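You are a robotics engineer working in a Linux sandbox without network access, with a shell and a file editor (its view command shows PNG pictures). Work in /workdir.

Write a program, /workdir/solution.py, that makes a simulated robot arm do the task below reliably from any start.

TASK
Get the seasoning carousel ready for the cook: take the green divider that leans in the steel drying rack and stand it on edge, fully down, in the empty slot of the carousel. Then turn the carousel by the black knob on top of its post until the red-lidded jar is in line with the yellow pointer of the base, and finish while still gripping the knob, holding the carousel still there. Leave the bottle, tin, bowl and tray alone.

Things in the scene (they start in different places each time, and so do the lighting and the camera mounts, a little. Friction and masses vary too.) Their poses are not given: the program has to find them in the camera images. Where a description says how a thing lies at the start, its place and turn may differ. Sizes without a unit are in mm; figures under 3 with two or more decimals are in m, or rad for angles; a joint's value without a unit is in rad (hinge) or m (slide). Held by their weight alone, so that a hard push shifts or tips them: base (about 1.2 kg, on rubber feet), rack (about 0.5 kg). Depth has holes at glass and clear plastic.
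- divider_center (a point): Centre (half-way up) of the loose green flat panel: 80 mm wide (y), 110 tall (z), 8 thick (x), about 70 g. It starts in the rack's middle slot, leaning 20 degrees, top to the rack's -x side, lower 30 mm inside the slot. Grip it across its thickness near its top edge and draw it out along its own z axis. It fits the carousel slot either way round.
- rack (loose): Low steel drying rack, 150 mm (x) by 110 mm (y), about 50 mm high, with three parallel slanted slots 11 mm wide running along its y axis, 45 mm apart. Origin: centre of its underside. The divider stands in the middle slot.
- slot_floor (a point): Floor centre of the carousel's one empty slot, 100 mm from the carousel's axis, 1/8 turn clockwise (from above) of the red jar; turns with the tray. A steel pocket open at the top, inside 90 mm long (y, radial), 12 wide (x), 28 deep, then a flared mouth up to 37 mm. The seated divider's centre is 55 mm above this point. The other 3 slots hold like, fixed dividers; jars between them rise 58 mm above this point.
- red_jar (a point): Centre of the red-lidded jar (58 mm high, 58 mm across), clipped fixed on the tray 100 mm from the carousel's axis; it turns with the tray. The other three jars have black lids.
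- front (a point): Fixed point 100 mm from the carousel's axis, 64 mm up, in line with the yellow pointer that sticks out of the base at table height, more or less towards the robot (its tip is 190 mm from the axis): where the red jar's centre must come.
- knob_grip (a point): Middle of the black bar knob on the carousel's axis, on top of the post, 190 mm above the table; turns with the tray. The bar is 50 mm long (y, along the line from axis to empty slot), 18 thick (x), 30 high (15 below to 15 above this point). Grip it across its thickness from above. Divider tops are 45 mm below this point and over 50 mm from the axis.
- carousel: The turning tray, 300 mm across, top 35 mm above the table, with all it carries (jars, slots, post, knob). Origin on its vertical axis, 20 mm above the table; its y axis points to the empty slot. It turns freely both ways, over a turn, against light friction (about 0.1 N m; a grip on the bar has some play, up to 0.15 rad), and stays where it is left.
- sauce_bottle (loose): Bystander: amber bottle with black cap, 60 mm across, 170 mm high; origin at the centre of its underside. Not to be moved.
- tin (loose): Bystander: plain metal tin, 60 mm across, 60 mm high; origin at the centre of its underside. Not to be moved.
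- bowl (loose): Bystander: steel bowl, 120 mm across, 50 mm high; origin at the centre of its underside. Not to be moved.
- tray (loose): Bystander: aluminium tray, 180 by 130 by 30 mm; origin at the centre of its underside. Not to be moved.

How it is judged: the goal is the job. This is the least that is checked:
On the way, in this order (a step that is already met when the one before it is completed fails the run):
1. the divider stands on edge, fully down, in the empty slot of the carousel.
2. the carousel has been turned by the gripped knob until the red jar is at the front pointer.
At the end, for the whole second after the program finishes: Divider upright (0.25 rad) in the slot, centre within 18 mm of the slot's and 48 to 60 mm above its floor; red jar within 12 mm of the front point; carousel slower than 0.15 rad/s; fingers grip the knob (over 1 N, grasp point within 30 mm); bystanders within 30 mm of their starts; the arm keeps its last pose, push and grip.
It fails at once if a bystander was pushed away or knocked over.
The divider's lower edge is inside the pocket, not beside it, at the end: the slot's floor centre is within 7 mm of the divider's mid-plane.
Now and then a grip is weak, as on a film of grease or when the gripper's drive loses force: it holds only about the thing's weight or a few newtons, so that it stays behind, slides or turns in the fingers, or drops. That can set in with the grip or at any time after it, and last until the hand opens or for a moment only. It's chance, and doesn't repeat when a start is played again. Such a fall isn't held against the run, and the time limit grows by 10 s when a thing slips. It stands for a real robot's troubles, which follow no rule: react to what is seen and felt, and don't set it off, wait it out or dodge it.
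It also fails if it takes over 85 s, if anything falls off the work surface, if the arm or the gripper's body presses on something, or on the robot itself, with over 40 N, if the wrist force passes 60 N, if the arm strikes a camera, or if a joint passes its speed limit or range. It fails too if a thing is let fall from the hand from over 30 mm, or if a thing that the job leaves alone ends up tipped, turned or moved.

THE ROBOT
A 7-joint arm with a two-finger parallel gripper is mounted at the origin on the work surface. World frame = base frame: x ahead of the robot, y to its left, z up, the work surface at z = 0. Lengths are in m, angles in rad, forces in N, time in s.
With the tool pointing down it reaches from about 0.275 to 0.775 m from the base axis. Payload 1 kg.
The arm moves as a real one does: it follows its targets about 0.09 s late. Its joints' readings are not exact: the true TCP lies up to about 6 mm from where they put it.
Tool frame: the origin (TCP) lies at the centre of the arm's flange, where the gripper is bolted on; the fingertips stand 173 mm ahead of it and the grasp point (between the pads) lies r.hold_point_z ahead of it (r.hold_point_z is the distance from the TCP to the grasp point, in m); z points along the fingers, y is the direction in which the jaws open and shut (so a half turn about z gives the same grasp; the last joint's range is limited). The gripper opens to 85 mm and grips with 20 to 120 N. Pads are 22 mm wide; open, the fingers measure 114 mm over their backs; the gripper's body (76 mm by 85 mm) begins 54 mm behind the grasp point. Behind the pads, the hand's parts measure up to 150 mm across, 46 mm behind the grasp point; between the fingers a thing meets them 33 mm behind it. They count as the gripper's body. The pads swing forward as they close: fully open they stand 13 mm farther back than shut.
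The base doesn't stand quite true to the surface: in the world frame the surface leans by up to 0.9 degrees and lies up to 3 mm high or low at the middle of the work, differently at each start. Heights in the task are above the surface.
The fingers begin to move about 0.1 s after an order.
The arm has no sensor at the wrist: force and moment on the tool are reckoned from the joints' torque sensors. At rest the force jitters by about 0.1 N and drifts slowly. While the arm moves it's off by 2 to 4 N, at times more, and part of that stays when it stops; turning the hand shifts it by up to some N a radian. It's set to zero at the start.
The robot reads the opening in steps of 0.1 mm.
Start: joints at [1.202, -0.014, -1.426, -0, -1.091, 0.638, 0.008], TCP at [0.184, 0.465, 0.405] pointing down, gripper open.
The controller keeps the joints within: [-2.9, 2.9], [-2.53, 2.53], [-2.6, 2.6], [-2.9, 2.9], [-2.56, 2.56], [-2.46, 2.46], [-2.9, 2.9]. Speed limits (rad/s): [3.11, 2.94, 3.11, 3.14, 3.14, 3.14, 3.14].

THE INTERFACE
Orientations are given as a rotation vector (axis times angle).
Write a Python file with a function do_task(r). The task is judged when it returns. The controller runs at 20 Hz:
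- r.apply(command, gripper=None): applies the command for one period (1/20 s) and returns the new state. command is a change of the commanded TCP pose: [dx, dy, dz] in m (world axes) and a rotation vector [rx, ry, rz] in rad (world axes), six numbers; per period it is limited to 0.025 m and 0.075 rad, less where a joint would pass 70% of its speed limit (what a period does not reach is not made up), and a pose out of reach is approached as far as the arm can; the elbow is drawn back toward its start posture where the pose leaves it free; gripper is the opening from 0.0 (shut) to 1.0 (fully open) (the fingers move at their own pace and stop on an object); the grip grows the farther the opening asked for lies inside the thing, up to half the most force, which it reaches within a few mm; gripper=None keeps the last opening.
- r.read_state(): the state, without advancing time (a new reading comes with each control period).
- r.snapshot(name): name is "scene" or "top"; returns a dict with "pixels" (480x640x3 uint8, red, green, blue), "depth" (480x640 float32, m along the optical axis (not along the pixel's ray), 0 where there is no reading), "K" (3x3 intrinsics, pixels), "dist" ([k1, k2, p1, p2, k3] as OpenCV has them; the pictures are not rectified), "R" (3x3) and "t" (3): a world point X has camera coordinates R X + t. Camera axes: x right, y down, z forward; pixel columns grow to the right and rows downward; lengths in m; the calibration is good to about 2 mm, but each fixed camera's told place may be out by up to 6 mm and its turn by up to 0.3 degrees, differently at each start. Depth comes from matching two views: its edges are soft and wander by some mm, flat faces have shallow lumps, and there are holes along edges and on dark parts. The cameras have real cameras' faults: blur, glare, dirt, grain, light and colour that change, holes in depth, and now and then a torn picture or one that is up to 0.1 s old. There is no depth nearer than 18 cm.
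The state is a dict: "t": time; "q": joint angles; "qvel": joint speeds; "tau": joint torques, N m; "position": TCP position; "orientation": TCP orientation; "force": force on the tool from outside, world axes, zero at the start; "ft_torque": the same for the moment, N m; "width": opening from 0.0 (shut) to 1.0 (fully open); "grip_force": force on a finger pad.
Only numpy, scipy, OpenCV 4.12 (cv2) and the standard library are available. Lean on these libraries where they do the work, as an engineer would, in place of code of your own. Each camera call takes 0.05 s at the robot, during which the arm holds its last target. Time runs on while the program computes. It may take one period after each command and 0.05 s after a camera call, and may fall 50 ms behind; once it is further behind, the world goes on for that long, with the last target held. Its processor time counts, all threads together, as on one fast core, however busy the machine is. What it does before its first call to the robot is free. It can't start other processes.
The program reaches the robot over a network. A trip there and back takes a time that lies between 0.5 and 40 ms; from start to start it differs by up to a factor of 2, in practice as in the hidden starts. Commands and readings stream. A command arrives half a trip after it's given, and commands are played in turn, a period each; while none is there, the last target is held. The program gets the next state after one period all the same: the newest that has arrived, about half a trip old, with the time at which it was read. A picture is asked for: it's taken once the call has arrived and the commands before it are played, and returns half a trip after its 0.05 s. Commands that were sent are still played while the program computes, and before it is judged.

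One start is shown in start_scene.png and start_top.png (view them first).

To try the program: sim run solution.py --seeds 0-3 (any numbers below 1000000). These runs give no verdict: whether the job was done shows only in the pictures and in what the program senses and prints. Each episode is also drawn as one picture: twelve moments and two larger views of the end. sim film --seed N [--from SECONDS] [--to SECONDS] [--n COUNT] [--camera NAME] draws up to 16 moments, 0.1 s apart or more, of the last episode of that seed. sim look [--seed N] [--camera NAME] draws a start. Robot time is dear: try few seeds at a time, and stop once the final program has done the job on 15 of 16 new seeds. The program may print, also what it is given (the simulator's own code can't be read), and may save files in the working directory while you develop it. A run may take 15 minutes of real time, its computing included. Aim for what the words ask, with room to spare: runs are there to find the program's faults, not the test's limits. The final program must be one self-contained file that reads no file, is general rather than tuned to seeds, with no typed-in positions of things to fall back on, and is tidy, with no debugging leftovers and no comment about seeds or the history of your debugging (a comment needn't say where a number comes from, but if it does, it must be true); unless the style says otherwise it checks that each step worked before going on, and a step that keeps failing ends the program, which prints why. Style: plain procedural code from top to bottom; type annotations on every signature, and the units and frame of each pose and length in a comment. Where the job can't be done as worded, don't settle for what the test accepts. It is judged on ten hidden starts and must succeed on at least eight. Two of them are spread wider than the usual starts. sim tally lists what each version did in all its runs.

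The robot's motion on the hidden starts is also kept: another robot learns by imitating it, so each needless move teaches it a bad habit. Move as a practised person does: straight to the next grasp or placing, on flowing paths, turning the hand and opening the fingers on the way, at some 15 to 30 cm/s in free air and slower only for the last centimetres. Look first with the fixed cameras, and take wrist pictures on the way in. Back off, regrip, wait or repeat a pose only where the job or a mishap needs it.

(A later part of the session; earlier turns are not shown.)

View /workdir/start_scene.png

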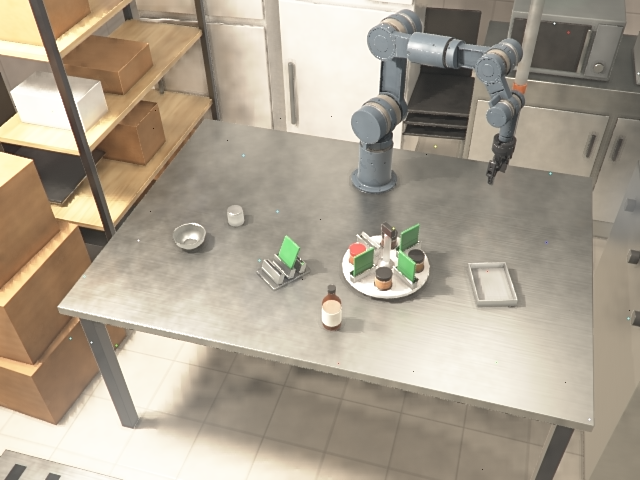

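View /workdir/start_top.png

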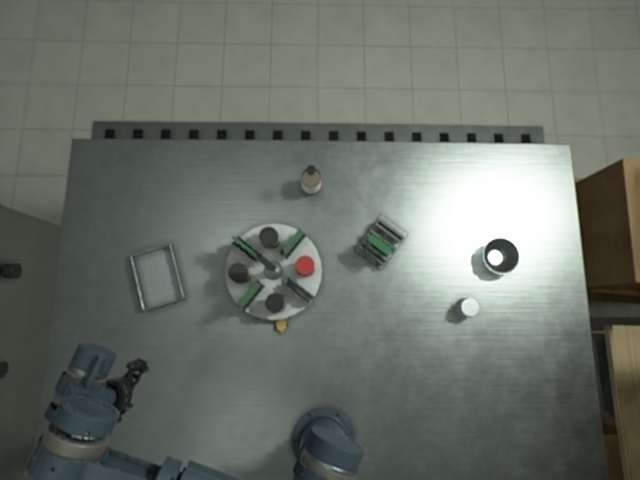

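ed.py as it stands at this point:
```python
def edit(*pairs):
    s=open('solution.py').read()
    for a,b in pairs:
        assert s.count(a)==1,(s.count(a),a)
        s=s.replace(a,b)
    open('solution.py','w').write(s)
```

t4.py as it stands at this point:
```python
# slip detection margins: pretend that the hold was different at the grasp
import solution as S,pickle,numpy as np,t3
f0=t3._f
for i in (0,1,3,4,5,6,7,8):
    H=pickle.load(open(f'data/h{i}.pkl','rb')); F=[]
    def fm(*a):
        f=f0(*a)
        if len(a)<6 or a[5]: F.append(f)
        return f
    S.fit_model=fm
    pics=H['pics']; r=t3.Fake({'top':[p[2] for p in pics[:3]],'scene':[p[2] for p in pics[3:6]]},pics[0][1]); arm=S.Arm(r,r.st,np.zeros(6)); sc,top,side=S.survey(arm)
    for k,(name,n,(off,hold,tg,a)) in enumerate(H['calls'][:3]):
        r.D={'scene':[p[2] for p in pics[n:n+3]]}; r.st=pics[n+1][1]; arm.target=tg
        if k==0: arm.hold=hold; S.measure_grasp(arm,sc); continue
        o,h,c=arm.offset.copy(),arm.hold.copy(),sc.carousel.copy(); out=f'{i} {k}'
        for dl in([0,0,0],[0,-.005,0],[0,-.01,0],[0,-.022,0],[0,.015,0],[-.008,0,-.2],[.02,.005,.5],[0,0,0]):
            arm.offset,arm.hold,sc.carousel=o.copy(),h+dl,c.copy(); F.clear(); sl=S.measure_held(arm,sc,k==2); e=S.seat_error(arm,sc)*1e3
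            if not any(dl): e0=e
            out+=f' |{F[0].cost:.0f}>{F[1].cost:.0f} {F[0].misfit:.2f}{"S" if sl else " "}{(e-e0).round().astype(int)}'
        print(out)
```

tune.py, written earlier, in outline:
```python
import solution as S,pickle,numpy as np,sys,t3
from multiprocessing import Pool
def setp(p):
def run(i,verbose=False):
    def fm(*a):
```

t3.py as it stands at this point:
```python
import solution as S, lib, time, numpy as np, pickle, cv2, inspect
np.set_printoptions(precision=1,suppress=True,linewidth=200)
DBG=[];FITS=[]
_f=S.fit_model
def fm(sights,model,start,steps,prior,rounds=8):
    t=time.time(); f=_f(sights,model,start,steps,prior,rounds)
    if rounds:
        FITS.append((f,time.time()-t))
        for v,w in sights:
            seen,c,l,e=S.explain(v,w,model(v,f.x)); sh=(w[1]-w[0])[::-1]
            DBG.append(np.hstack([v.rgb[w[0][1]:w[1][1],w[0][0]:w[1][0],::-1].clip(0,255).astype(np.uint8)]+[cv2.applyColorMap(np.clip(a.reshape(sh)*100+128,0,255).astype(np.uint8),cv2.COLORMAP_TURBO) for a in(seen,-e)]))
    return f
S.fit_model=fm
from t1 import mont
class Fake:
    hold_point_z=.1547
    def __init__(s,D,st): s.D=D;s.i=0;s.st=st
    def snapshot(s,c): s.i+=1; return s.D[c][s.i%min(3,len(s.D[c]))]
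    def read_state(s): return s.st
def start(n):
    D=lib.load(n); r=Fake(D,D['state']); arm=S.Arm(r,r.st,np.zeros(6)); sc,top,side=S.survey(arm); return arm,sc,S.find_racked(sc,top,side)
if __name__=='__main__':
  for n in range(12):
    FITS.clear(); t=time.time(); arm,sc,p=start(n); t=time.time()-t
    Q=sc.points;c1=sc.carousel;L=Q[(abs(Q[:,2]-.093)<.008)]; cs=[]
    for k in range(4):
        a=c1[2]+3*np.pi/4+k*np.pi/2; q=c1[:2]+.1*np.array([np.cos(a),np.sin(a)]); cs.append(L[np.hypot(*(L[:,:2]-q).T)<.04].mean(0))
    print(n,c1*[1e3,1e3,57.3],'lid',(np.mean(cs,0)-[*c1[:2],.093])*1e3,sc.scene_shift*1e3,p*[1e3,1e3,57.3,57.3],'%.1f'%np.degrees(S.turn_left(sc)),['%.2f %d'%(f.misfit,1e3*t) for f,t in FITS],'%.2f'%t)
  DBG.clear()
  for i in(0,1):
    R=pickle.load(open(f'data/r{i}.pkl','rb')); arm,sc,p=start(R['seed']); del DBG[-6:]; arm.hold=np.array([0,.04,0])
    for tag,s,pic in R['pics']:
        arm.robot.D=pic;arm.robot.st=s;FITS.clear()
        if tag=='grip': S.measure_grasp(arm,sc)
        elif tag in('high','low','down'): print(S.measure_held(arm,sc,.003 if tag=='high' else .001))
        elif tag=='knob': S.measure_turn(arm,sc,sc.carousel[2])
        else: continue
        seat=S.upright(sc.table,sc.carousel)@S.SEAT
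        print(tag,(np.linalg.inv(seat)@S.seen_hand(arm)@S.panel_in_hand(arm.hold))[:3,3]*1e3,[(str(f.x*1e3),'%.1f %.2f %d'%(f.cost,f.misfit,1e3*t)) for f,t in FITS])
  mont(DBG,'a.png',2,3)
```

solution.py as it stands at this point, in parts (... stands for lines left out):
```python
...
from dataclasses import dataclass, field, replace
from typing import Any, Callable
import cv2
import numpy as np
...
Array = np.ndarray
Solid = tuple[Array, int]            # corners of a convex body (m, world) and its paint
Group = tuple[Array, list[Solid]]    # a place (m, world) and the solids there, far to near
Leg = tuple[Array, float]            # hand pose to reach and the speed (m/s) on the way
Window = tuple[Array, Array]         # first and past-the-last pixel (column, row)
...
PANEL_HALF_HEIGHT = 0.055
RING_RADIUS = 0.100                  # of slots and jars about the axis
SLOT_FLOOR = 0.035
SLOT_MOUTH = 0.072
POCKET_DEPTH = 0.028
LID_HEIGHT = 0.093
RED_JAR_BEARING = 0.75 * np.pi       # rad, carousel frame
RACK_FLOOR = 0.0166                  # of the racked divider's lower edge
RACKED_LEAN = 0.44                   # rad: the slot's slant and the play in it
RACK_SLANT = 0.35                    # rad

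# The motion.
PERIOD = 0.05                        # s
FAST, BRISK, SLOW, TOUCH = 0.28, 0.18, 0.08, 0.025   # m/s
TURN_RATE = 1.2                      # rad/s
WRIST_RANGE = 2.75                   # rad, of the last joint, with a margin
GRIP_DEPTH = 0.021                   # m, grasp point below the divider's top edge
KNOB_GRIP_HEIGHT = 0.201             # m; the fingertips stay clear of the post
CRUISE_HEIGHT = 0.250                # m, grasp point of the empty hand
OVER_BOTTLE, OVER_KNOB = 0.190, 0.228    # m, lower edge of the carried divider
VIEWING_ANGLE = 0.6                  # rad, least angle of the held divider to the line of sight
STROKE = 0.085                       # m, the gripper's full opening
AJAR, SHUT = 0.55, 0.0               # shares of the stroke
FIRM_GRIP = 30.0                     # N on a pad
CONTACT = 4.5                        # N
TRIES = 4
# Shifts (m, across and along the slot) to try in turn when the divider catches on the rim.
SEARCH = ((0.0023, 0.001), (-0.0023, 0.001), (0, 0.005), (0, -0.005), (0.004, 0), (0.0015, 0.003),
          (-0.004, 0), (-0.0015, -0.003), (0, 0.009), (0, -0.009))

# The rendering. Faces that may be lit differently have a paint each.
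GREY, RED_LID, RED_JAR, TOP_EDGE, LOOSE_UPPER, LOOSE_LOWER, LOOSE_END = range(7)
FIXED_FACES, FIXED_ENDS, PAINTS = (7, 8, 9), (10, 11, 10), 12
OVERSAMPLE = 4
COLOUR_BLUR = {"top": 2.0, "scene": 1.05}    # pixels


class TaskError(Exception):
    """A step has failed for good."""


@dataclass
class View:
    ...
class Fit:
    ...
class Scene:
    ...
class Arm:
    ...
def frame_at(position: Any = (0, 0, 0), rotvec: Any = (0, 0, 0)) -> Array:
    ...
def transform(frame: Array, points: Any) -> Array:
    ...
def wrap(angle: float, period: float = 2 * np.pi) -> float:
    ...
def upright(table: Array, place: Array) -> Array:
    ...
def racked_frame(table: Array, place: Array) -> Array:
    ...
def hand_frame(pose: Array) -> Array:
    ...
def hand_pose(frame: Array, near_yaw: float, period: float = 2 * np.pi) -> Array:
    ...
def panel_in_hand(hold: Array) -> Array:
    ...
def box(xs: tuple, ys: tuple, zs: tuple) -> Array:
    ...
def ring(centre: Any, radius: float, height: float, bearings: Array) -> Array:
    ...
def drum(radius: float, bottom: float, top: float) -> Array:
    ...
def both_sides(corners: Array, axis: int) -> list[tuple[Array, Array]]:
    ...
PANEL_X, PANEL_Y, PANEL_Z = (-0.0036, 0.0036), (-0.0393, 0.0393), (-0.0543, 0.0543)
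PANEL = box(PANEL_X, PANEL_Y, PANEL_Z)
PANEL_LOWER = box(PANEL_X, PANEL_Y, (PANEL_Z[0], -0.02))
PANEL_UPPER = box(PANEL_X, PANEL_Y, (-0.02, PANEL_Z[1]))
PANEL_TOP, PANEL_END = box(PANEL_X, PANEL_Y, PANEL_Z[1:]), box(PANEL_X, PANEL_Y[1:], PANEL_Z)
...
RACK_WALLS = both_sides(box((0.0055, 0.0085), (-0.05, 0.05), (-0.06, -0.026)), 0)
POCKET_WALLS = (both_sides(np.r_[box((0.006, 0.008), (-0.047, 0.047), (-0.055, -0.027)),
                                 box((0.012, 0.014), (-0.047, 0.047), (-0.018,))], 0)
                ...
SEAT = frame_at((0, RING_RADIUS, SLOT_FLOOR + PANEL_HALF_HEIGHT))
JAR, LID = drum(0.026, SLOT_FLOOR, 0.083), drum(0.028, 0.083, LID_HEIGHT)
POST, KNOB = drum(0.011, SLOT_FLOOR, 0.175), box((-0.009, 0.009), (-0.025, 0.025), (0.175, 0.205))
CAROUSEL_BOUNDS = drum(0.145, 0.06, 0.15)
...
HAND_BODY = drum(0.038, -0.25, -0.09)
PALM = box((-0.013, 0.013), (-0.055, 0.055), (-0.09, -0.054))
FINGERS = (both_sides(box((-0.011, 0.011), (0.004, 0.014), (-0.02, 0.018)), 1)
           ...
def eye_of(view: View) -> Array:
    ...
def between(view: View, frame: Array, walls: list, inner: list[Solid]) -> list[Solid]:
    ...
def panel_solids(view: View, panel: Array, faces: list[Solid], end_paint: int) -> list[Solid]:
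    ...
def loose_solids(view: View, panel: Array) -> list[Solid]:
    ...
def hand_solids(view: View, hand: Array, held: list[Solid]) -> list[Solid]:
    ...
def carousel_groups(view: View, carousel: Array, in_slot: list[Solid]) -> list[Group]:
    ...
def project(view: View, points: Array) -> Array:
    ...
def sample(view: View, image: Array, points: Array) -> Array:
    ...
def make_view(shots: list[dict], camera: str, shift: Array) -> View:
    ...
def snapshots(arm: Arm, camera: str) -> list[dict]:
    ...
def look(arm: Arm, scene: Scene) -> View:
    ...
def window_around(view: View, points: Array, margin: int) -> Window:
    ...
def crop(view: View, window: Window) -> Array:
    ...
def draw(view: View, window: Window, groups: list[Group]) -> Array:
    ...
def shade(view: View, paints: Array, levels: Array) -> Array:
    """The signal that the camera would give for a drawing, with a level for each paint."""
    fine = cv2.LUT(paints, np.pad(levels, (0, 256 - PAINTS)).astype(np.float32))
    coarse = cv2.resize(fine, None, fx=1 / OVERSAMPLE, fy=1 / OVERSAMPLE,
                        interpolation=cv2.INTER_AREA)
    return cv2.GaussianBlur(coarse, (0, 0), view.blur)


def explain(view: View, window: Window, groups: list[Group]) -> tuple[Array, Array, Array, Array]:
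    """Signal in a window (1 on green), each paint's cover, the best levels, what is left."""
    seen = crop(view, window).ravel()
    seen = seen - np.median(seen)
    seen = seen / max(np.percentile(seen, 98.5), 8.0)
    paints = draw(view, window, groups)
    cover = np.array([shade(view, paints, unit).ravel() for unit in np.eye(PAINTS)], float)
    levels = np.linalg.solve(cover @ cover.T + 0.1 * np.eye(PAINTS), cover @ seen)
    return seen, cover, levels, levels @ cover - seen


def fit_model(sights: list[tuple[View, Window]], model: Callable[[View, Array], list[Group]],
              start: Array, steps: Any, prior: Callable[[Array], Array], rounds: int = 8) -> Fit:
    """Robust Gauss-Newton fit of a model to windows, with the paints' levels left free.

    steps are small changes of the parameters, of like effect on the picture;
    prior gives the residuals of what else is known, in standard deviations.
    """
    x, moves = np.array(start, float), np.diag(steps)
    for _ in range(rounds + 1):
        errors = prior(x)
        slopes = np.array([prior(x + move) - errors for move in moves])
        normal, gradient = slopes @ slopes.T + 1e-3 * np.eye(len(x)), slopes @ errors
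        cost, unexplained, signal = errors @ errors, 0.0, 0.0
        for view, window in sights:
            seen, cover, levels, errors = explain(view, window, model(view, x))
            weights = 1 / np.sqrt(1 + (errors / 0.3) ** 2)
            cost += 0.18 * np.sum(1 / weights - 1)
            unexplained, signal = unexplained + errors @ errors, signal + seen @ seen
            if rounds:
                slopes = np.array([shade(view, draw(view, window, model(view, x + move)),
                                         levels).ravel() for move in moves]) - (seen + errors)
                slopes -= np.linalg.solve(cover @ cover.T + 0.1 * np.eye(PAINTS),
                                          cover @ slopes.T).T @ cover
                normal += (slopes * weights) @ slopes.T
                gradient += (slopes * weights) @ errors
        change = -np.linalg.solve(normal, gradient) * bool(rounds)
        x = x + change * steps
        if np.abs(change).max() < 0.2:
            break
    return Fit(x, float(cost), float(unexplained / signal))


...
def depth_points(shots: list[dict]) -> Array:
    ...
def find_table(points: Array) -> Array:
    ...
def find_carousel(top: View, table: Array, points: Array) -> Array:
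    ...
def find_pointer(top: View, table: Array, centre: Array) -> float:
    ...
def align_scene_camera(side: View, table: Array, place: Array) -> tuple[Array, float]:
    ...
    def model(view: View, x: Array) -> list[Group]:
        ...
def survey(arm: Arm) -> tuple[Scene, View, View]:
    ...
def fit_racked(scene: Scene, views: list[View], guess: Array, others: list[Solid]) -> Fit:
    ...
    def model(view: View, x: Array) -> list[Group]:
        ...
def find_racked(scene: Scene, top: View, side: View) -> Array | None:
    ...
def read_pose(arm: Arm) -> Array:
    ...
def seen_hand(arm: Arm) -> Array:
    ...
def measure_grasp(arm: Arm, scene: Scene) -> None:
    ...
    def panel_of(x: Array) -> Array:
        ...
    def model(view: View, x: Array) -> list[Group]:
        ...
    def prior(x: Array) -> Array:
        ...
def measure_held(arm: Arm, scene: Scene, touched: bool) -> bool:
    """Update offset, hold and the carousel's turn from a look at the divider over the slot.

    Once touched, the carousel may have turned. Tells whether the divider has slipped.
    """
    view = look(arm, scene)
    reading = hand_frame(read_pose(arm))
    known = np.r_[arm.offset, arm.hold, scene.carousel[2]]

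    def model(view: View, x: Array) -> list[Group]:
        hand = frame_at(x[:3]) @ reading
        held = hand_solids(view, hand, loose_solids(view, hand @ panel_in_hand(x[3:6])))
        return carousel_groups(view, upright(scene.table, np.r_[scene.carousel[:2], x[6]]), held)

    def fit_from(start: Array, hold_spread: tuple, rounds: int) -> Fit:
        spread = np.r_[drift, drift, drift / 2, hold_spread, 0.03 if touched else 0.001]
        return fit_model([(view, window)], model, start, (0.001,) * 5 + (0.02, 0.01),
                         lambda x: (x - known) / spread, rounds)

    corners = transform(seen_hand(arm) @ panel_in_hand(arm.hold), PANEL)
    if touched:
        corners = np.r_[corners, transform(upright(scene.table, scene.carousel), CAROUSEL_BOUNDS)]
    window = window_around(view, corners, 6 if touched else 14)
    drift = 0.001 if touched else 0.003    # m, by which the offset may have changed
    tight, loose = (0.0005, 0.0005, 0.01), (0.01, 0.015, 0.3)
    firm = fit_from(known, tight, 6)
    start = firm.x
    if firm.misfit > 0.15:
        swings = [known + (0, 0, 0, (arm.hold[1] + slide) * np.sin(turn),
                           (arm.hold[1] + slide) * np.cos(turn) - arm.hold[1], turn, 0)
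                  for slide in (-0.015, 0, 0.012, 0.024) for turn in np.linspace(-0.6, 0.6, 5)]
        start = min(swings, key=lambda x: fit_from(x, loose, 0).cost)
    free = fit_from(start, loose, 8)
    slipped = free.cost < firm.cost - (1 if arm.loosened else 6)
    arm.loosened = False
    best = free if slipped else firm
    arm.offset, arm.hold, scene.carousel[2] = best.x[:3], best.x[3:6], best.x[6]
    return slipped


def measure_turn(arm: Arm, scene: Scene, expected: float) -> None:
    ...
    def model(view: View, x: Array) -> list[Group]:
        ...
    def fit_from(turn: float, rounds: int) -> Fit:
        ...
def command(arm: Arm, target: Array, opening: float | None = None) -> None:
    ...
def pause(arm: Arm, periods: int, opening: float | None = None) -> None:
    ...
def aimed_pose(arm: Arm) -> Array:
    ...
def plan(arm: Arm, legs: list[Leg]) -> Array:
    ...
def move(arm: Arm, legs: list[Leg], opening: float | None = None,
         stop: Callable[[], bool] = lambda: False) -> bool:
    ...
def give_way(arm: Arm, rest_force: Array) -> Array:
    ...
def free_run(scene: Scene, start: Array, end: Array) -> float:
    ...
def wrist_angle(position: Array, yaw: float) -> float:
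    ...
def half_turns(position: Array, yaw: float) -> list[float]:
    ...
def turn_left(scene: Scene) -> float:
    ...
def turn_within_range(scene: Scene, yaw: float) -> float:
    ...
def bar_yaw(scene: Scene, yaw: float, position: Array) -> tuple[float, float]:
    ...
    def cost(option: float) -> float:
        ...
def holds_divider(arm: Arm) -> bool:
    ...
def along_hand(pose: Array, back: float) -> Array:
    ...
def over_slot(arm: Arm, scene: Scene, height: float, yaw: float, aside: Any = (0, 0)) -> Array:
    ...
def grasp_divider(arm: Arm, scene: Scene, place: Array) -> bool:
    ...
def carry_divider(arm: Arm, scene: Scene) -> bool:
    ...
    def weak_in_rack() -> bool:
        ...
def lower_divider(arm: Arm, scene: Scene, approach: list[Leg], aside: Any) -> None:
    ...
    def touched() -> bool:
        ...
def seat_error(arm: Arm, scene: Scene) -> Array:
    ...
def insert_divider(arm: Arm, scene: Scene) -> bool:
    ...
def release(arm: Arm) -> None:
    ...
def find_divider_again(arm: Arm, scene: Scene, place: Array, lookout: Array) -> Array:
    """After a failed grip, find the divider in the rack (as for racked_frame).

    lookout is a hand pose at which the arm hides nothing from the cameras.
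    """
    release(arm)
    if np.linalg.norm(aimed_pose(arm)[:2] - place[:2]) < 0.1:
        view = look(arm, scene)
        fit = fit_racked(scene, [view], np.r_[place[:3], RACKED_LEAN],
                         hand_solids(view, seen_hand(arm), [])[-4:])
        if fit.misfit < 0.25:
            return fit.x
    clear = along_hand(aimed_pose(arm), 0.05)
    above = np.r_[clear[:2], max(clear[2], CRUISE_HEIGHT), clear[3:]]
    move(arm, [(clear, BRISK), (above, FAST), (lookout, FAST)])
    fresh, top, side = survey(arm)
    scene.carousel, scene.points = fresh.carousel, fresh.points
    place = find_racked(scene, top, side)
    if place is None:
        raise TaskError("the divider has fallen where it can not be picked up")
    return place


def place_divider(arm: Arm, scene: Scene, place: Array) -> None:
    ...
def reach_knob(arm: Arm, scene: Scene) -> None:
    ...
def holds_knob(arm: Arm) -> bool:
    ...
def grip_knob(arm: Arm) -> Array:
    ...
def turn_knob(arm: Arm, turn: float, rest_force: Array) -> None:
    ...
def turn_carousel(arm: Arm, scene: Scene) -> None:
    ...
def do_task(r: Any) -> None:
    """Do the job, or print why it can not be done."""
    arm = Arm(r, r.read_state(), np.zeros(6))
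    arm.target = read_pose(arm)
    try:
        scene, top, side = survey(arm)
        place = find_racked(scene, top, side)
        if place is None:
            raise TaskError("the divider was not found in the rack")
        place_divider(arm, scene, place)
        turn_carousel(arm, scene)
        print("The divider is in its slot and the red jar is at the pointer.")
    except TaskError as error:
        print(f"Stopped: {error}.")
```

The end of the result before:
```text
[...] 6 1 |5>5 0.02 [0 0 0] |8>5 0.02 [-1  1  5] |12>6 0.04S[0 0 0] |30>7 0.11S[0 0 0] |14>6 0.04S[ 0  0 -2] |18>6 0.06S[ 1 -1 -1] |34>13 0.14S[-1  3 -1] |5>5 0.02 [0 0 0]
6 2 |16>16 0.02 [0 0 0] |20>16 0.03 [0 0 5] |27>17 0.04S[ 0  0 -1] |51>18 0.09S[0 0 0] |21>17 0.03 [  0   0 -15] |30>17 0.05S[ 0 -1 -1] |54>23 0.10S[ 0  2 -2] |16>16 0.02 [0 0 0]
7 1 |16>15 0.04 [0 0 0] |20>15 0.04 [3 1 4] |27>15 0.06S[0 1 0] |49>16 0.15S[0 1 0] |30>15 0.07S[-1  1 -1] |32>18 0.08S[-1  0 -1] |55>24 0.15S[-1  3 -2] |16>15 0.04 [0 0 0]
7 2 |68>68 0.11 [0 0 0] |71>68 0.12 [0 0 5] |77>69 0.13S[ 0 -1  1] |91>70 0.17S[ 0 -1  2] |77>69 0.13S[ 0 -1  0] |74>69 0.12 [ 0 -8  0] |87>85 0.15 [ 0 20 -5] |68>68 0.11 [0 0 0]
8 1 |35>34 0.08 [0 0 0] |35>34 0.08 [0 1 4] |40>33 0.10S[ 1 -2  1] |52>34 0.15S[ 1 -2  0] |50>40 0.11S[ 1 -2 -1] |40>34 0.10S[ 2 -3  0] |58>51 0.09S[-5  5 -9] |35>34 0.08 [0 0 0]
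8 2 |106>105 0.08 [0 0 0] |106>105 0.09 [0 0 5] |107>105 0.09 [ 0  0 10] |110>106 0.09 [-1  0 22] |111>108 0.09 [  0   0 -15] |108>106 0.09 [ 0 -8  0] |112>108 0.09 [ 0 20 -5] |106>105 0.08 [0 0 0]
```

```bash
cd /workdir; python3 - <<'E'
from ed import edit
s=open('solution.py').read()
def between(a,b): i=s.index(a); return s[i:s.index(b,i)]
edit(
(between("def explain","def fit_model"),'''def without(patterns: Array, signals: Array) -> Array:
    """What is left of signals (rows of pixels) once the best mix of patterns is taken off."""
    gram = patterns @ patterns.T + 0.1 * np.eye(len(patterns))
    return signals - np.linalg.solve(gram, patterns @ signals.T).T @ patterns


def explain(view: View, window: Window, groups: list[Group]) -> tuple[Array, Array, Array]:
    """The signal in a window (1 on green), the paints' best levels, and the free patterns.

    The patterns are each paint's cover, and what more bloom or blur would add to the picture.
    """
    seen = crop(view, window).ravel()
    seen = seen - np.median(seen)
    seen = seen / max(np.percentile(seen, 98.5), 8.0)
    paints = draw(view, window, groups)
    cover = np.array([shade(view, paints, unit).ravel() for unit in np.eye(PAINTS)], float)
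    levels = np.linalg.solve(cover @ cover.T + 0.1 * np.eye(PAINTS), cover @ seen)
    picture = shade(view, paints, levels)
    bloom = np.hypot(*np.gradient(np.maximum(picture, 0)))
    return seen, levels, np.vstack([cover, bloom.ravel(), cv2.Laplacian(picture, -1).ravel()])


'''),
(between("    x, moves = np.array","    return Fit(x"),'''    x, moves = np.array(start, float), np.diag(steps)
    for _ in range(max(rounds, 1)):
        errors = prior(x)
        slopes = np.array([prior(x + move) - errors for move in moves])
        normal, gradient = slopes @ slopes.T + 1e-3 * np.eye(len(x)), slopes @ errors
        cost, unexplained, signal = errors @ errors, 0.0, 0.0
        for view, window in sights:
            seen, levels, patterns = explain(view, window, model(view, x))
            errors = -without(patterns, seen)
            softness = np.sqrt(1 + (errors / OUTLIER) ** 2)
            cost += 2 * PIXEL_WEIGHT * OUTLIER ** 2 * np.sum(softness - 1)
            unexplained, signal = unexplained + errors @ errors, signal + seen @ seen
            if rounds:
                moved = np.array([shade(view, draw(view, window, model(view, x + move)), levels)
                                  for move in moves]).reshape(len(x), -1)
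                slopes = without(patterns, moved - levels @ patterns[:PAINTS])
                normal += PIXEL_WEIGHT * (slopes / softness) @ slopes.T
                gradient += PIXEL_WEIGHT * (slopes / softness) @ errors
        if not rounds:
            break
        change = -np.linalg.solve(normal, gradient)
        x = x + change * steps
        if np.abs(change).max() < 0.25:
            break
'''),
("    prior gives the residuals of what else is known, in standard deviations.\n","    prior gives the residuals of what else is known, in standard deviations.\n    With no rounds, the start is only rated.\n"),
("OVERSAMPLE = 4\n","OVERSAMPLE = 4\nPIXEL_WEIGHT = 6.0    # of a pixel's squared error, against the priors\nOUTLIER = 0.3         # share of the green level beyond which a pixel's error counts less\n"),
)
E
sed -i 's/seen,c,l,e=S.explain(v,w,model(v,f.x));/seen,l,c=S.explain(v,w,model(v,f.x)); e=-S.without(c,seen);/' t3.py
OMP_NUM_THREADS=1 python3 t4.py; cat > t5.py <<'E'
import tune,sys
for i in (map(int,sys.argv[1:]) if sys.argv[1:] else tune.IDS): print(*tune.run(i))
E
OMP_NUM_THREADS=1 python3 t5.py
```

```text
0 1 |63>53 0.04S[0 0 0] |65>54 0.04S[0 0 0] |75>53 0.05S[ 0 -1  1] |105>53 0.06S[-1 -1  2] |154>59 0.11S[0 0 0] |142>60 0.10S[ 1  2 -2] |216>53 0.17S[ 1  1 -2] |63>53 0.04S[0 0 0]
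0 2 |299>272 0.05S[0 0 0] |314>273 0.05S[ 0 -3 -2] |331>275 0.06S[ 0 -4 -2] |368>282 0.07S[ 0 -3  0] |296>272 0.05S[ 0 -1 -2] |312>274 0.05S[0 1 0] |312>277 0.05S[ 0 -5 -2] |299>272 0.05S[0 0 0]
1 1 |24>24 0.01 [0 0 0] |29>24 0.01 [2 2 4] |44>25 0.01S[1 0 1] |102>29 0.04S[0 0 1] |76>34 0.02S[1 1 1] |105>28 0.04S[1 0 1] |177>41 0.06S[1 2 1] |24>24 0.01 [0 0 0]
1 2 |133>134 0.04 [0 0 0] |142>133 0.04S[-1  1 -3] |170>133 0.05S[-1 -1 -1] |273>135 0.10S[ 0 -1 -1] |172>136 0.05S[0 0 0] |163>134 0.04S[ 0  0 -1] |187>138 0.05S[ 0  2 -1] |133>134 0.04 [0 0 0]
3 1 |61>55 0.05 [0 0 0] |63>56 0.05S[ 1 -3  0] |75>54 0.06S[ 1 -3  1] |134>55 0.12S[ 0 -1 -1] |74>59 0.06S[-1  1 -3] |119>57 0.10S[-1  2 -3] |168>58 0.15S[ 0 -3  0] |61>55 0.05 [0 0 0]
3 2 |179>180 0.05 [0 0 0] |185>179 0.05 [ 0 -1  5] |190>179 0.05S[ 0  1 -2] |205>191 0.06S[ 0  3 11] |196>180 0.05S[ 0 -1 -5] |207>180 0.06S[ 0  1 -1] |237>186 0.07S[ 0 -2 -5] |179>180 0.05 [0 0 0]
4 1 |50>51 0.02 [0 0 0] |54>51 0.02 [0 1 3] |64>48 0.03S[-1  1  1] |115>48 0.04S[0 0 0] |96>58 0.04S[ 2 -3 -3] |83>40 0.03S[0 0 0] |173>96 0.06S[-9  4  0] |50>51 0.02 [0 0 0]
4 2 |122>120 0.02 [0 0 0] |132>121 0.02S[ 0 -1 -2] |146>121 0.03S[ 0 -1 -2] |203>123 0.04S[ 0 -1 -2] |161>124 0.03S[ 0 -1 -2] |163>123 0.03S[ 0 -1 -2] |216>130 0.04S[ 0  0 -2] |122>120 0.02 [0 0 0]
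5 1 |106>105 0.01 [0 0 0] |111>100 0.02S[0 0 0] |122>93 0.02S[0 0 0] |178>89 0.06S[0 0 0] |200>148 0.02S[-1  0 -1] |212>111 0.03S[0 1 0] |366>157 0.05S[2 1 1] |106>105 0.01 [0 0 0]
5 2 |375>373 0.08 [0 0 0] |402>373 0.09S[ 0  0 -1] |444>378 0.10S[0 0 0] |542>393 0.14S[ 0 -3 12] |398>382 0.08S[-1 -2 -1] |391>373 0.08S[ 0 -2 -1] |425>381 0.09S[ 0  6 -6] |375>373 0.08 [0 0 0]
6 1 |26>25 0.01 [0 0 0] |35>25 0.02S[ 0  0 -1] |52>26 0.03S[0 1 0] |123>29 0.06S[0 1 0] |51>26 0.02S[ 2 -2 -3] |91>26 0.05S[ 1 -1 -2] |177>33 0.11S[ 0  1 -1] |26>25 0.01 [0 0 0]
6 2 |92>91 0.02 [0 0 0] |105>90 0.02S[ 0  0 -2] |135>90 0.03S[ 0 -1 -1] |257>92 0.06S[ 0  0 -1] |117>91 0.03S[ 0 -1 -2] |161>91 0.04S[ 0 -1 -1] |289>97 0.08S[ 0  0 -2] |92>91 0.02 [0 0 0]
7 1 |83>79 0.03 [0 0 0] |89>78 0.04S[0 1 0] |108>79 0.04S[0 1 0] |202>79 0.10S[0 1 0] |123>81 0.04S[-1  0 -1] |161>91 0.06S[0 1 0] |303>108 0.13S[1 3 0] |83>79 0.03 [0 0 0]
7 2 |401>398 0.11 [0 0 0] |404>397 0.11S[ 0 -1  1] |430>397 0.11S[ 0 -2  1] |529>400 0.16S[ 0 -1  1] |443>398 0.12S[ 0 -1  1] |427>398 0.12S[ 0 -1  1] |504>486 0.14S[ 0 12 -8] |401>398 0.11 [0 0 0]
8 1 |198>195 0.08 [0 0 0] |205>193 0.09S[ 1 -2  0] |223>188 0.10S[ 0 -3  2] |270>189 0.13S[ 0 -1  2] |260>223 0.09S[ 1 -4 -3] |231>191 0.10S[ 1 -2 -2] |327>254 0.08S[-2  3 -4] |198>195 0.08 [0 0 0]
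8 2 |631>629 0.08 [0 0 0] |637>631 0.09 [0 1 5] |643>632 0.09S[0 5 3] |664>634 0.09S[-1  8  6] |643>636 0.09S[ 0 10 -6] |647>631 0.09S[0 3 0] |657>633 0.09S[ 0 21 -4] |631>629 0.08 [0 0 0]
820.4073429395146 0 [ 523.9  -76.2 2658.5] d[ 2.9 -4.9  1.7] SLIP[ 4.3 -5.5  1.8] e[ -4.  -10.2 204.2] -0 SLIP[ 3.8 -4.9  1.9] e[-4.6 -5.9 -2.2] 5 turn[-0.9  0.7]
335.35421411490535 1 [ 518.9  228.1 -520.2] d[ 6.8  4.1 -2.5] [ 8.8  1.6 -3.1] e[  4.1  -1.  199.3] -0 [ 8.1  2.4 -2.9] e[ 1.1  2.9 -0.3] 1 turn[2.  0.7]
816.2087276639384 3 [ 506.  -163.6 1260. ] d[ 0.7 -6.5  1.2] [ 0.8 -6.5  1.3] e[ -2.    4.4 156.9] -0 [-0.1 -5.5  1.5] e[-0.5  2.6 -1.9] 4 turn[-1.  -1.3]
388.4610824855878 4 [  557.5    93.4 -1868.3] d[-1.  -7.8  3.9] [ 0.4 -8.   4.5] e[ -4.3  -1.9 159.7] -0 [ 0.7 -6.7  4.4] e[0.9 2.8 1.7] 3 turn[ 0.  -0.7]
1278.5370945401996 5 [ 549.9  257.6 -587.7] d[-1.   5.8 -7.9] [-0.3  6.4 -8.4] e[ -1.3   1.4 197.5] -0 [-1.2  5.  -8.5] e[0.1 1.4 0.6] 2 turn[5.  1.1]
206.44887339749832 6 [  546.2   -91.3 -1852.9] d[-0.2 -2.2  1.9] [ 1.5 -4.   1.8] e[ -0.7   1.9 198.8] -0 [ 1.9 -3.6  1.8] e[-0.7  1.7 26.3] -0
1201.9378468168761 7 [ 575.6  164.1 -207.5] d[ 1.1 -3.4 -7.5] [ 3.9 -1.9 -8.1] e[  2.5   0.9 197.6] -0 [ 3.9 -2.1 -8.1] e[ 0.9  0.6 -0.2] -2 turn[-0.7 -0.4]
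1898.755496631864 8 [  547.7  -230.3 -1279.1] d[ -0.9   3.3 -10.1] [ 1.4  0.8 -9.8] e[  3.9   0.2 159.7] -0 [ 0.7 -0.1 -9.5] e[ 1.3 -2.2 28.7] -4 turn[-8.   3.1]
```

```bash
cd /workdir; cat > t6.py <<'E'
import tune,sys,t3,solution as S,numpy as np,cv2
ims=[]
f0=t3._f
def f(sights,model,*a):
    r=f0(sights,model,*a)
    if len(r.x) in(6,7) and (len(a)<4 or a[3]) and sights[0][1][1][0]-sights[0][1][0][0]<80:
        v,w=sights[0]; seen,l,c=S.explain(v,w,model(v,r.x)); e=S.without(c,seen); sh=(w[1]-w[0])[::-1]; print(r.x*1e3,'%.0f'%r.cost,l.round(1))
        rgb=cv2.resize(v.rgb[w[0][1]:w[1][1],w[0][0]:w[1][0],::-1].clip(0,255).astype(np.uint8),None,fx=4,fy=4,interpolation=cv2.INTER_CUBIC)
        p=S.draw(v,w,model(v,r.x)); rgb[cv2.Canny((p>0).astype(np.uint8)*255,50,100)>0]=(0,0,255)
        ims.append(np.hstack([rgb]+[cv2.resize(cv2.applyColorMap(np.clip(a.reshape(sh)*100+128,0,255).astype(np.uint8),cv2.COLORMAP_TURBO),None,fx=4,fy=4,interpolation=0) for a in(seen,e)]))
    return r
t3._f=f
for i in map(int,sys.argv[1:]): print(*tune.run(i))
t3.mont(ims,'a.png',1,3)
E
OMP_NUM_THREADS=1 python3 t6.py 0 3 6 8
```

View /workdir/a.png

```text
[ 2.9 -4.9  1.7  3.8 38.6 -1.6] 25 [-0.   0.   0.   1.3  0.9  0.4  0.7  0.   0.   0.   0.   0. ]
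[   1.6   -6.7    2.2    4.1   38.6   -5.6 2658.5] 63 [-0.   0.   0.   0.9  0.9  0.8  0.7  0.   0.   0.   0.   0. ]
[   4.3   -5.5    1.8   10.5   32.4  -36.9 2658.5] 53 [-0.   0.   0.   0.5  0.9  0.9 -0.   0.   0.   0.   0.   0. ]
820.4073429395146 0 [ 523.9  -76.2 2658.5] d[ 2.9 -4.9  1.7] SLIP[ 4.3 -5.5  1.8] e[ -4.  -10.2 204.2] -0 SLIP[ 3.8 -4.9  1.9] e[-4.6 -5.9 -2.2] 5 turn[-0.9  0.7]
[ 0.7 -6.5  1.2 -9.5 36.   5.5] 46 [-0.   0.   0.  -0.3  0.9  0.9  0.3  0.   0.   0.   0.   0. ]
[   0.8   -6.5    1.3   -9.4   36.2    7.7 1260. ] 61 [-0.   0.   0.   0.2  0.9  1.   0.5  0.   0.   0.   0.   0. ]
[  -0.6   -6.9    1.7   -8.3   38.8   49.3 1260. ] 55 [-0.   0.   0.   0.3  0.9  1.   0.4  0.   0.   0.   0.   0. ]
816.2087276639384 3 [ 506.  -163.6 1260. ] d[ 0.7 -6.5  1.2] [ 0.8 -6.5  1.3] e[ -2.    4.4 156.9] -0 [-0.1 -5.5  1.5] e[-0.5  2.6 -1.9] 4 turn[-1.  -1.3]
[-0.2 -2.2  1.9 -0.1 35.7 -0.6] 17 [-0.   0.   0.   1.4  0.9  0.8  1.3  0.   0.   0.   0.   0. ]
[    1.5    -4.      1.8     0.     35.9     1.6 -1853. ] 26 [0.  0.  0.  0.8 1.  1.  0.6 0.  0.  0.4 0.2 0. ]
[    0.     -4.3     2.1     0.7    37.8    11.3 -1853. ] 25 [0.  0.  0.  0.9 1.  1.  0.6 0.  0.  0.4 0.2 0. ]
206.44887339749832 6 [  546.2   -91.3 -1852.9] d[-0.2 -2.2  1.9] [ 1.5 -4.   1.8] e[ -0.7   1.9 198.8] -0 [ 1.9 -3.6  1.8] e[-0.7  1.7 26.3] -0
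[ -0.9   3.3 -10.1  -2.5  25.1  -3.5] 196 [-0.   0.   0.   0.8  0.9  0.8  0.7  0.   0.   0.   0.   0. ]
[    1.4     0.8    -9.8    -2.7    25.4    -3.1 -1279.2] 198 [-0.  -2.   0.   1.5  0.7  0.7  0.8  1.2  0.6  0.9  0.5  0. ]
[    1.2     0.6    -8.2    -2.8    27.1   -29.4 -1279.2] 195 [-0.  -2.   0.   1.6  0.7  0.7  0.8  1.2  0.6  0.9  0.5  0. ]
1898.755496631864 8 [  547.7  -230.3 -1279.1] d[ -0.9   3.3 -10.1] [ 1.4  0.8 -9.8] e[  3.9   0.2 159.7] -0 [ 0.7 -0.1 -9.5] e[ 1.3 -2.2 28.7] -4 turn[-8.   3.1]
```

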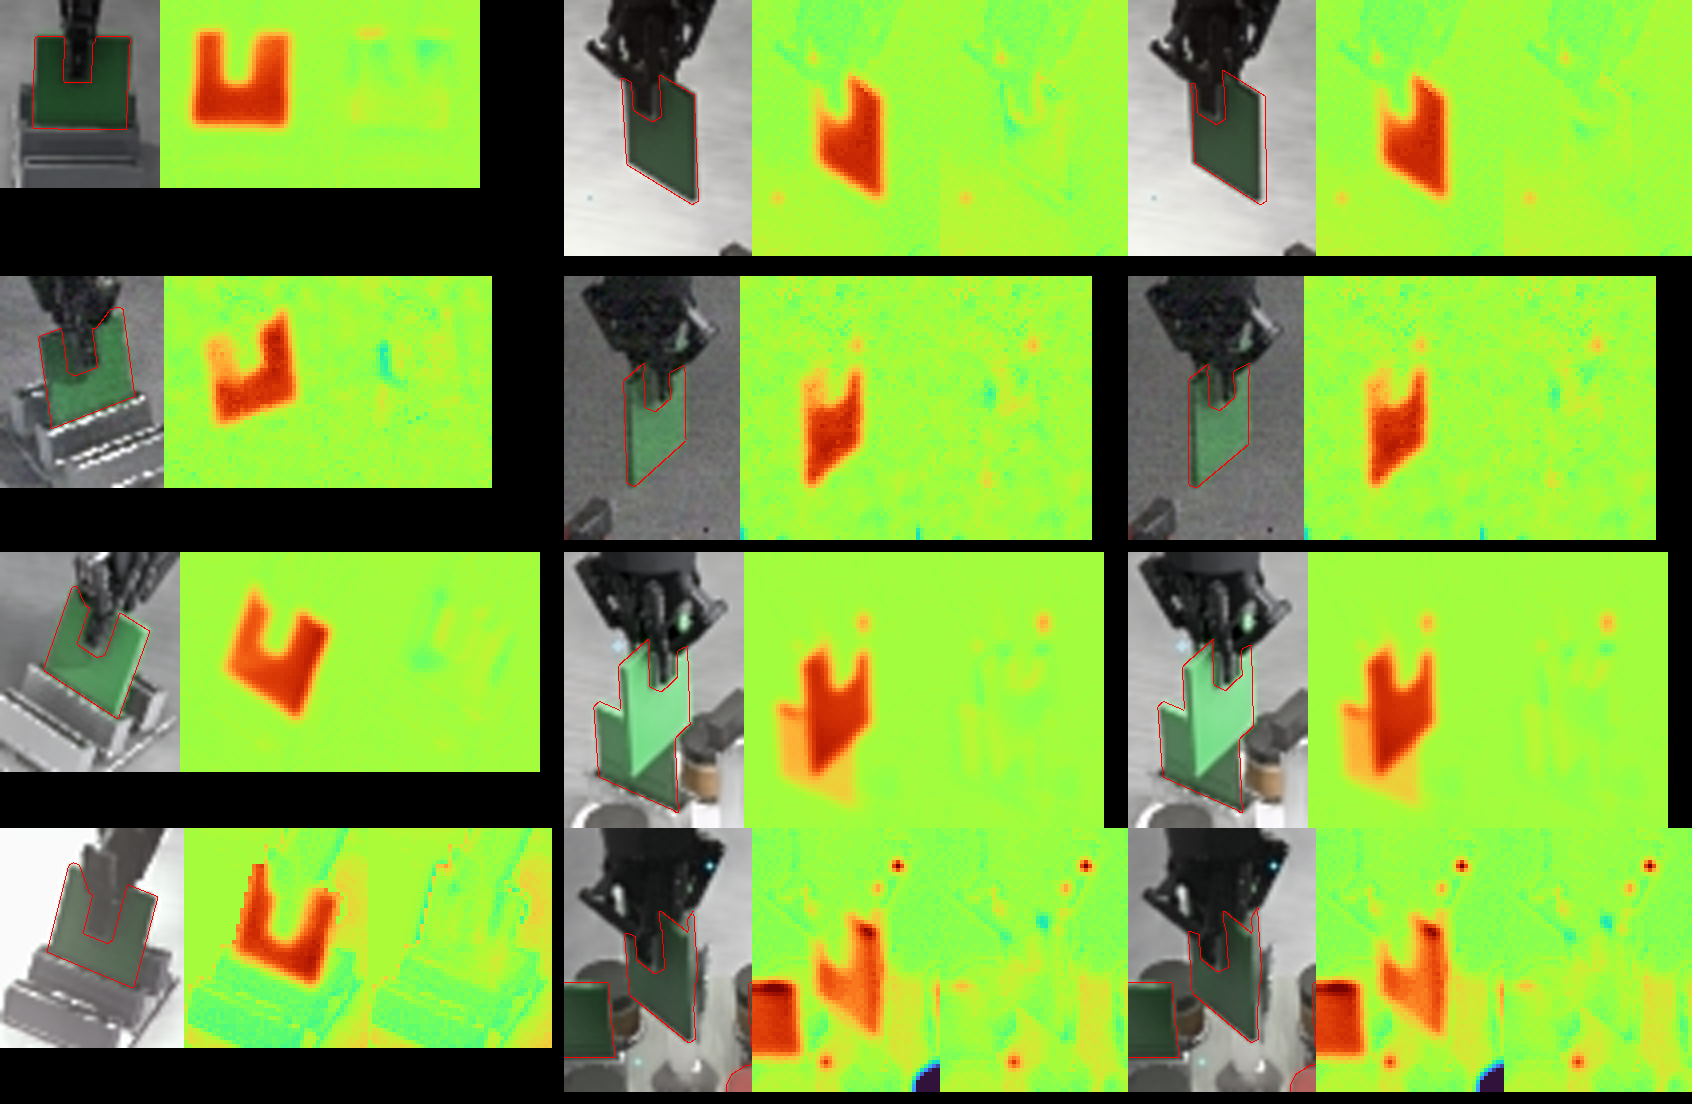

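```bash
cd /workdir; python3 - <<'E'
from ed import edit
s=open('solution.py').read()
def between(a,b): i=s.index(a); return s[i:s.index(b,i)]
edit(
(between("def without","def explain"),'''def mix_of(patterns: Array, signals: Array) -> Array:
    """Amounts of the patterns (rows of pixels) that best give the signals, minding TIES."""
    ties = np.zeros((len(TIES), len(patterns)))
    for row, (first, second, ratio, weight) in zip(ties, TIES):
        row[[first, second]] = weight, -weight * ratio
    return np.linalg.solve(patterns @ patterns.T + ties.T @ ties + 0.1 * np.eye(len(patterns)),
                           patterns @ signals.T).T


'''),
("    levels = np.linalg.solve(cover @ cover.T + 0.1 * np.eye(PAINTS), cover @ seen)\n","    levels = mix_of(cover, seen)\n"),
)
E
python3 - <<'E'
from ed import edit
s=open('solution.py').read()
def between(a,b): i=s.index(a); return s[i:s.index(b,i)]
edit(
(between("def mix_of","def fit_model"),'''def level_ties() -> Array:
    """Rows that, times the amounts of the patterns (see explain), should give about zero."""
    unit = np.eye(PAINTS + 2)
    return np.array([2.5 * (unit[LOOSE_END] - 0.75 * unit[LOOSE_UPPER]),
                     1.5 * (unit[LOOSE_LOWER] - 0.9 * unit[LOOSE_UPPER]),
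                     1.0 * (unit[TOP_EDGE] - unit[LOOSE_UPPER]),
                     2.0 * (unit[FIXED_ENDS[0]] - unit[FIXED_FACES[1]]),
                     2.0 * (unit[FIXED_ENDS[1]] - (unit[FIXED_FACES[0]] + unit[FIXED_FACES[2]]) / 2),
                     2.0 * unit[PAINTS], 1.5 * unit[PAINTS + 1]])


def mix_of(patterns: Array, signals: Array) -> Array:
    """The amounts of the patterns (rows) that best give each of the signals."""
    return np.linalg.solve(patterns @ patterns.T + 0.1 * np.eye(len(patterns)),
                           patterns @ signals.T).T


def explain(view: View, window: Window, groups: list[Group]) -> tuple[Array, Array]:
    """The signal in a window (1 on green), and the patterns of which the model mixes it.

    The patterns are each paint's cover, and what more bloom or blur would add to the picture.
    Signal and patterns are rows of pixels, with one more entry for each of the level ties.
    """
    seen = crop(view, window).ravel()
    seen = seen - np.median(seen)
    ties = level_ties()
    seen = np.pad(seen / max(np.percentile(seen, 98.5), 8.0), (0, len(ties)))
    paints = draw(view, window, groups)
    cover = np.array([shade(view, paints, unit).ravel() for unit in np.eye(PAINTS)])
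    picture = shade(view, paints, mix_of(np.c_[cover, ties.T[:PAINTS]], seen))
    bloom = np.hypot(*np.gradient(np.maximum(picture, 0)))
    return seen, np.c_[np.vstack([cover, bloom.ravel(), cv2.Laplacian(picture, -1).ravel()]), ties.T]


'''),
("""            seen, levels, patterns = explain(view, window, model(view, x))
            errors = -without(patterns, seen)
""","""            seen, patterns = explain(view, window, model(view, x))
            mix = mix_of(patterns, seen)
            errors = mix @ patterns - seen
"""),
(between("                moved = np.array","                normal +="),"""                pictures = np.array([shade(view, draw(view, window, model(view, near)),
                                           mix[:PAINTS]).ravel() for near in (x, *(x + moves))])
                slopes = np.pad(pictures[1:] - pictures[0], ((0, 0), (0, len(seen) - pictures[0].size)))
                slopes = slopes - mix_of(patterns, slopes) @ patterns
"""),
("(1 if arm.loosened else 6)","(2 if arm.loosened else 12)"),
("GRIP_DEPTH = 0.021","GRIP_DEPTH = 0.020"),
("""        place = find_racked(scene, top, side)
        if place is None:
            raise TaskError("the divider was not found""","""        # The surface lies near z = 0 mid-way, so most of its seen height is the camera's error.
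        arm.offset[2] = 0.8 * transform(scene.table, (0.525, 0, 0))[2]
        place = find_racked(scene, top, side)
        if place is None:
            raise TaskError("the divider was not found"""),
)
E
sed -i 's/seen,l,c=S.explain(v,w,model(v,f.x)); e=-S.without(c,seen);/seen,c=S.explain(v,w,model(v,f.x)); e=(S.mix_of(c,seen)@c-seen)[:-7]; seen=seen[:-7];/' t3.py
sed -i 's/seen,l,c=S.explain(v,w,model(v,r.x)); e=S.without(c,seen);/seen,c=S.explain(v,w,model(v,r.x)); l=S.mix_of(c,seen); e=(seen-l@c)[:-7]; seen=seen[:-7];/' t6.py
export OMP_NUM_THREADS=1; python3 t4.py; python3 t5.py; python3 t3.py 2>&1| head -12
```

```text
0 1 |74>63 0.05 [0 0 0] |75>62 0.05S[-1 -4  2] |84>63 0.05S[-2 -5  4] |134>63 0.09S[-2 -6  4] |136>65 0.10S[-1 -4  2] |161>66 0.12S[-1 -4  2] |246>62 0.21S[-1 -4  2] |74>63 0.05 [0 0 0]
0 2 |285>279 0.05 [0 0 0] |302>280 0.05S[ 0 -3 -6] |317>282 0.05S[ 0 -4 -6] |353>290 0.06S[ 0 -3 -3] |294>279 0.05S[ 0 -3 -8] |310>281 0.05S[ 0 -1 -6] |306>286 0.05S[-1 -8 -8] |285>279 0.05 [0 0 0]
1 1 |26>26 0.01 [0 0 0] |32>25 0.01 [2 1 4] |47>26 0.02S[0 0 0] |109>31 0.05S[0 0 1] |76>35 0.02S[0 0 0] |105>29 0.04S[0 0 0] |185>36 0.07S[0 0 0] |26>26 0.01 [0 0 0]
1 2 |144>141 0.04 [0 0 0] |152>144 0.04 [1 0 4] |181>143 0.05S[ 0 -1 -1] |277>146 0.10S[-1 -2 -1] |183>143 0.05S[-1 -1 -3] |173>142 0.05S[-1 -2 -3] |200>149 0.06S[ 0  0 -2] |144>141 0.04 [0 0 0]
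3 1 |62>59 0.05 [0 0 0] |70>58 0.06 [ 1 -1  4] |85>59 0.07S[ 1 -2  0] |149>63 0.14S[ 1 -2  0] |88>62 0.07S[-1  2 -3] |120>62 0.10S[-1  2 -2] |183>61 0.17S[ 0  0 -1] |62>59 0.05 [0 0 0]
3 2 |186>186 0.05 [0 0 0] |189>186 0.05 [0 0 5] |195>186 0.05 [ 0  0 10] |210>196 0.06S[ 0  3 12] |208>187 0.06S[ 0  0 -3] |215>187 0.06S[0 1 0] |251>192 0.07S[ 0 -1 -3] |186>186 0.05 [0 0 0]
4 1 |63>62 0.03 [0 0 0] |65>60 0.03 [-1  2  4] |76>60 0.03S[0 1 1] |129>61 0.05S[-1  1  1] |107>71 0.04S[ 1 -2 -2] |96>50 0.04S[ 2 -2 -2] |176>96 0.06S[-6  3 -1] |63>62 0.03 [0 0 0]
4 2 |129>126 0.02 [0 0 0] |133>126 0.03 [ 0 -1  4] |150>129 0.03S[ 0  0 -1] |211>128 0.04S[ 1 -1 -2] |166>131 0.03S[ 0 -1 -2] |171>126 0.03S[ 1 -1 -2] |232>135 0.05S[ 1  0 -1] |129>126 0.02 [0 0 0]
5 1 |111>110 0.01 [0 0 0] |110>99 0.02 [1 1 4] |132>98 0.02S[0 0 0] |191>94 0.06S[-1  0 -1] |198>154 0.02S[-1 -1 -2] |217>114 0.04S[0 0 0] |365>135 0.05S[1 1 0] |111>110 0.01 [0 0 0]
5 2 |396>402 0.09 [0 0 0] |424>387 0.10S[-1  1  0] |467>394 0.11S[-1 -1  0] |552>409 0.15S[ 0 -1 14] |411>400 0.09 [ -2   0 -14] |418>389 0.09S[-1 -1 -2] |443>405 0.10S[  0  10 -15] |396>402 0.09 [0 0 0]
6 1 |31>26 0.02 [0 0 0] |42>27 0.02S[ 2 -3 -4] |62>27 0.03S[ 1 -3 -3] |139>30 0.08S[ 1 -2 -3] |59>27 0.03S[ 2 -4 -4] |90>27 0.05S[ 2 -3 -4] |201>35 0.13S[ 1 -1 -2] |31>26 0.02 [0 0 0]
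6 2 |101>95 0.02 [0 0 0] |115>94 0.03S[ 1 -3 -3] |148>95 0.03S[ 1 -3 -3] |274>97 0.07S[ 1 -2 -2] |120>96 0.03S[ 1 -3 -3] |163>95 0.04S[ 1 -3 -3] |314>102 0.09S[ 1 -3 -3] |101>95 0.02 [0 0 0]
7 1 |86>83 0.03 [0 0 0] |94>84 0.04 [4 1 4] |112>84 0.04S[1 1 1] |197>81 0.09S[1 1 1] |135>84 0.05S[0 1 0] |175>94 0.07S[0 1 0] |310>101 0.14S[1 2 1] |86>83 0.03 [0 0 0]
7 2 |407>405 0.11 [0 0 0] |410>402 0.11 [1 0 4] |436>405 0.12S[ 0 -1  0] |536>408 0.17S[ 0 -1  1] |453>406 0.13S[ 0 -2  1] |430>403 0.12S[ 0 -1  1] |520>497 0.14S[ 0 11 -9] |407>405 0.11 [0 0 0]
8 1 |210>209 0.08 [0 0 0] |209>200 0.09 [0 0 2] |226>198 0.10S[ 0 -2 -2] |269>192 0.13S[ 1 -3 -1] |266>228 0.09S[ 1 -4 -3] |238>196 0.10S[ 1 -4 -3] |331>264 0.09S[-2  2 -8] |210>209 0.08 [0 0 0]
8 2 |648>640 0.09 [0 0 0] |648>641 0.09 [0 0 5] |654>642 0.09S[0 6 4] |673>644 0.09S[-1 11  7] |657>646 0.09 [  1  -2 -15] |667>644 0.09S[0 8 0] |669>641 0.09S[ 0 23  0] |648>640 0.09 [0 0 0]
821.7451388746529 0 [ 523.9  -76.  2659.7] d[-0.  -5.1 -0.8] [ 0.4 -5.8 -0.4] e[ -0.8  -1.5 198.3] 0 [-0.5 -6.3 -0.6] e[-1.5 -0.8  0.4] 5 turn[-0.9  0.9]
356.1080350912842 1 [ 518.3  227.5 -520. ] d[ 6.2  3.2 -3.7] [ 8.   0.8 -4.3] e[  4.   -0.2 199.6] 0 [ 7.4  2.1 -3.8] e[1.  3.9 0.2] 1 turn[1.7 0.7]
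845.3305723649986 3 [ 506.  -163.6 1259.2] d[ 2.6 -6.2  2.6] [ 2.2 -6.1  2.8] e[ -1.3   3.4 157.1] -0 [ 1.4 -5.1  2.9] e[ 0.2  1.6 -1.7] 4 turn[-1.1 -1.5]
415.48158063424535 4 [  557.8    93.8 -1867.7] d[-1.7 -7.7  3.3] [ 0.2 -7.4  3.6] e[ -4.5  -2.5 159.1] -0 [ 0.4 -6.1  3.7] e[0.9 2.1 1.2] 3 turn[ 0.3 -0.7]
1319.4645726388464 5 [ 550.1  257.7 -587.1] d[-1.8  5.7 -8.5] [-0.3  6.2 -8.6] e[ -1.2   0.7 197.8] -0 [-1.4  5.2 -8.3] e[-0.1  0.8  1.2] 2 turn[5.  1.5]
227.73128099250746 6 [  545.9   -91.  -1853.2] d[-0.8 -1.9  0.5] [ 0.9 -3.1  1.2] e[ -1.2   2.9 199.6] -0 [ 1.4 -2.5  1.3] e[-1.5  2.6 27.3] -1
1214.1280876007513 7 [ 575.9  164.4 -207.4] d[ 2.1 -2.8 -7.3] [ 4.  -1.3 -8.6] e[  2.3   1.8 197.6] -0 [ 4.  -2.  -8.4] e[ 0.9  0.9 -0.1] -2 turn[-1.6 -0.8]
1938.2276101862717 8 [  547.7  -230.4 -1279.1] d[ 0.1  3.3 -9.9] [ 2.7  1.2 -8.8] e[  3.4   2.  161. ] -0 [ 3.   0.4 -8.4] e[ 1.3  0.7 30.1] -4 turn[-8.   2.9]
0 [ 506.1 -163.7   72.2] lid [ 0.   1.  -1.2] [-0.9  3.   0.2] [527.5 271.9  41.4  25. ] -49.6 ['0.01 28', '0.04 14', '0.22 65', '0.04 64'] 0.28
1 [550.  257.7 -33.7] lid [-2.  -1.1 -1. ] [ 4.5 -7.2 -2.5] [537.6 -20.4 -15.9  25.8] 98.9 ['0.03 27', '0.04 15', '0.01 32', '0.15 63'] 0.25
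2 [ 546.1  -91.2 -106.2] lid [ 0.   0.7 -1.3] [-1.7  7.1 -0.2] [551.6 172.7 -28.1  25.7] 132.2 ['0.03 26', '0.02 10', '0.01 42', '0.17 63'] 0.25
3 [ 558.1   93.8 -107. ] lid [-2.3 -0.6 -1.5] [ 4.2  1.7 -4.8] [ 523.2 -231.3  -11.4   26.6] 155.9 ['0.11 26', '0.02 10', '0.00 32', '0.16 63'] 0.24
4 [ 547.7 -230.4  -73.3] lid [-0.4  1.1 -0.9] [-10.3  -5.1  13.2] [614.2 169.  -13.8  25.3] 99.3 ['0.05 35', '0.07 16', '0.07 25', '0.21 64'] 0.25
5 [575.9 164.4 -11.9] lid [-1.2 -1.2 -0.2] [-4.1 -8.   6.6] [488.2 -60.1 -27.1  26.3] 46.6 ['0.07 26', '0.08 10', '0.02 42', '0.19 67'] 0.25
6 [ 503.9 -222.1   -6.5] lid [-1.3  1.6 -0.8] [ 3.2 -5.6 -1.8] [647.1 123.4   2.6  25.8] 46.2 ['0.08 22', '0.05 16', '0.03 43', '0.18 67'] 0.26
7 [595.2 107.8 196.9] lid [-0.7 -0.2 -1. ] [-5.2  6.7  3.5] [ 446.3 -165.9  -10.1   25.9] -164.6 ['0.04 22', '0.02 18', '0.01 35', '0.12 69'] 0.25
8 [523.9 -76.  152.4] lid [ 0.4  1.2 -0.8] [ 6.9 -2.4 -6.6] [518.9 206.   14.8  25.8] -94.0 ['0.03 22', '0.04 17', '0.01 69', '0.15 69'] 0.29
9 [518.9 228.2 -29.8] lid [-0.2 -2.2 -0.9] [-4.5  1.9  4.3] [ 463.6 -276.2   -5.1   26.8] 87.1 ['0.05 30', '0.01 11', '0.01 26', '0.17 69'] 0.25
10 [ 542.3 -196.9  -80.3] lid [-1.3  1.9 -1.6] [ 4.8  6.7 -7.1] [419.7  64.   -0.1  25.9] 109.0 ['0.02 28', '0.03 15', '0.01 26', '0.10 67'] 0.25
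11 [ 471.6 -280.4  140.6] lid [-1.2  1.1 -0.6] [ -1.6 -12.9   5.2] [463.1 121.5 -20.8  25.8] -117.1 ['0.08 21', '0.03 10', '0.02 27', '0.17 68'] 0.24
```

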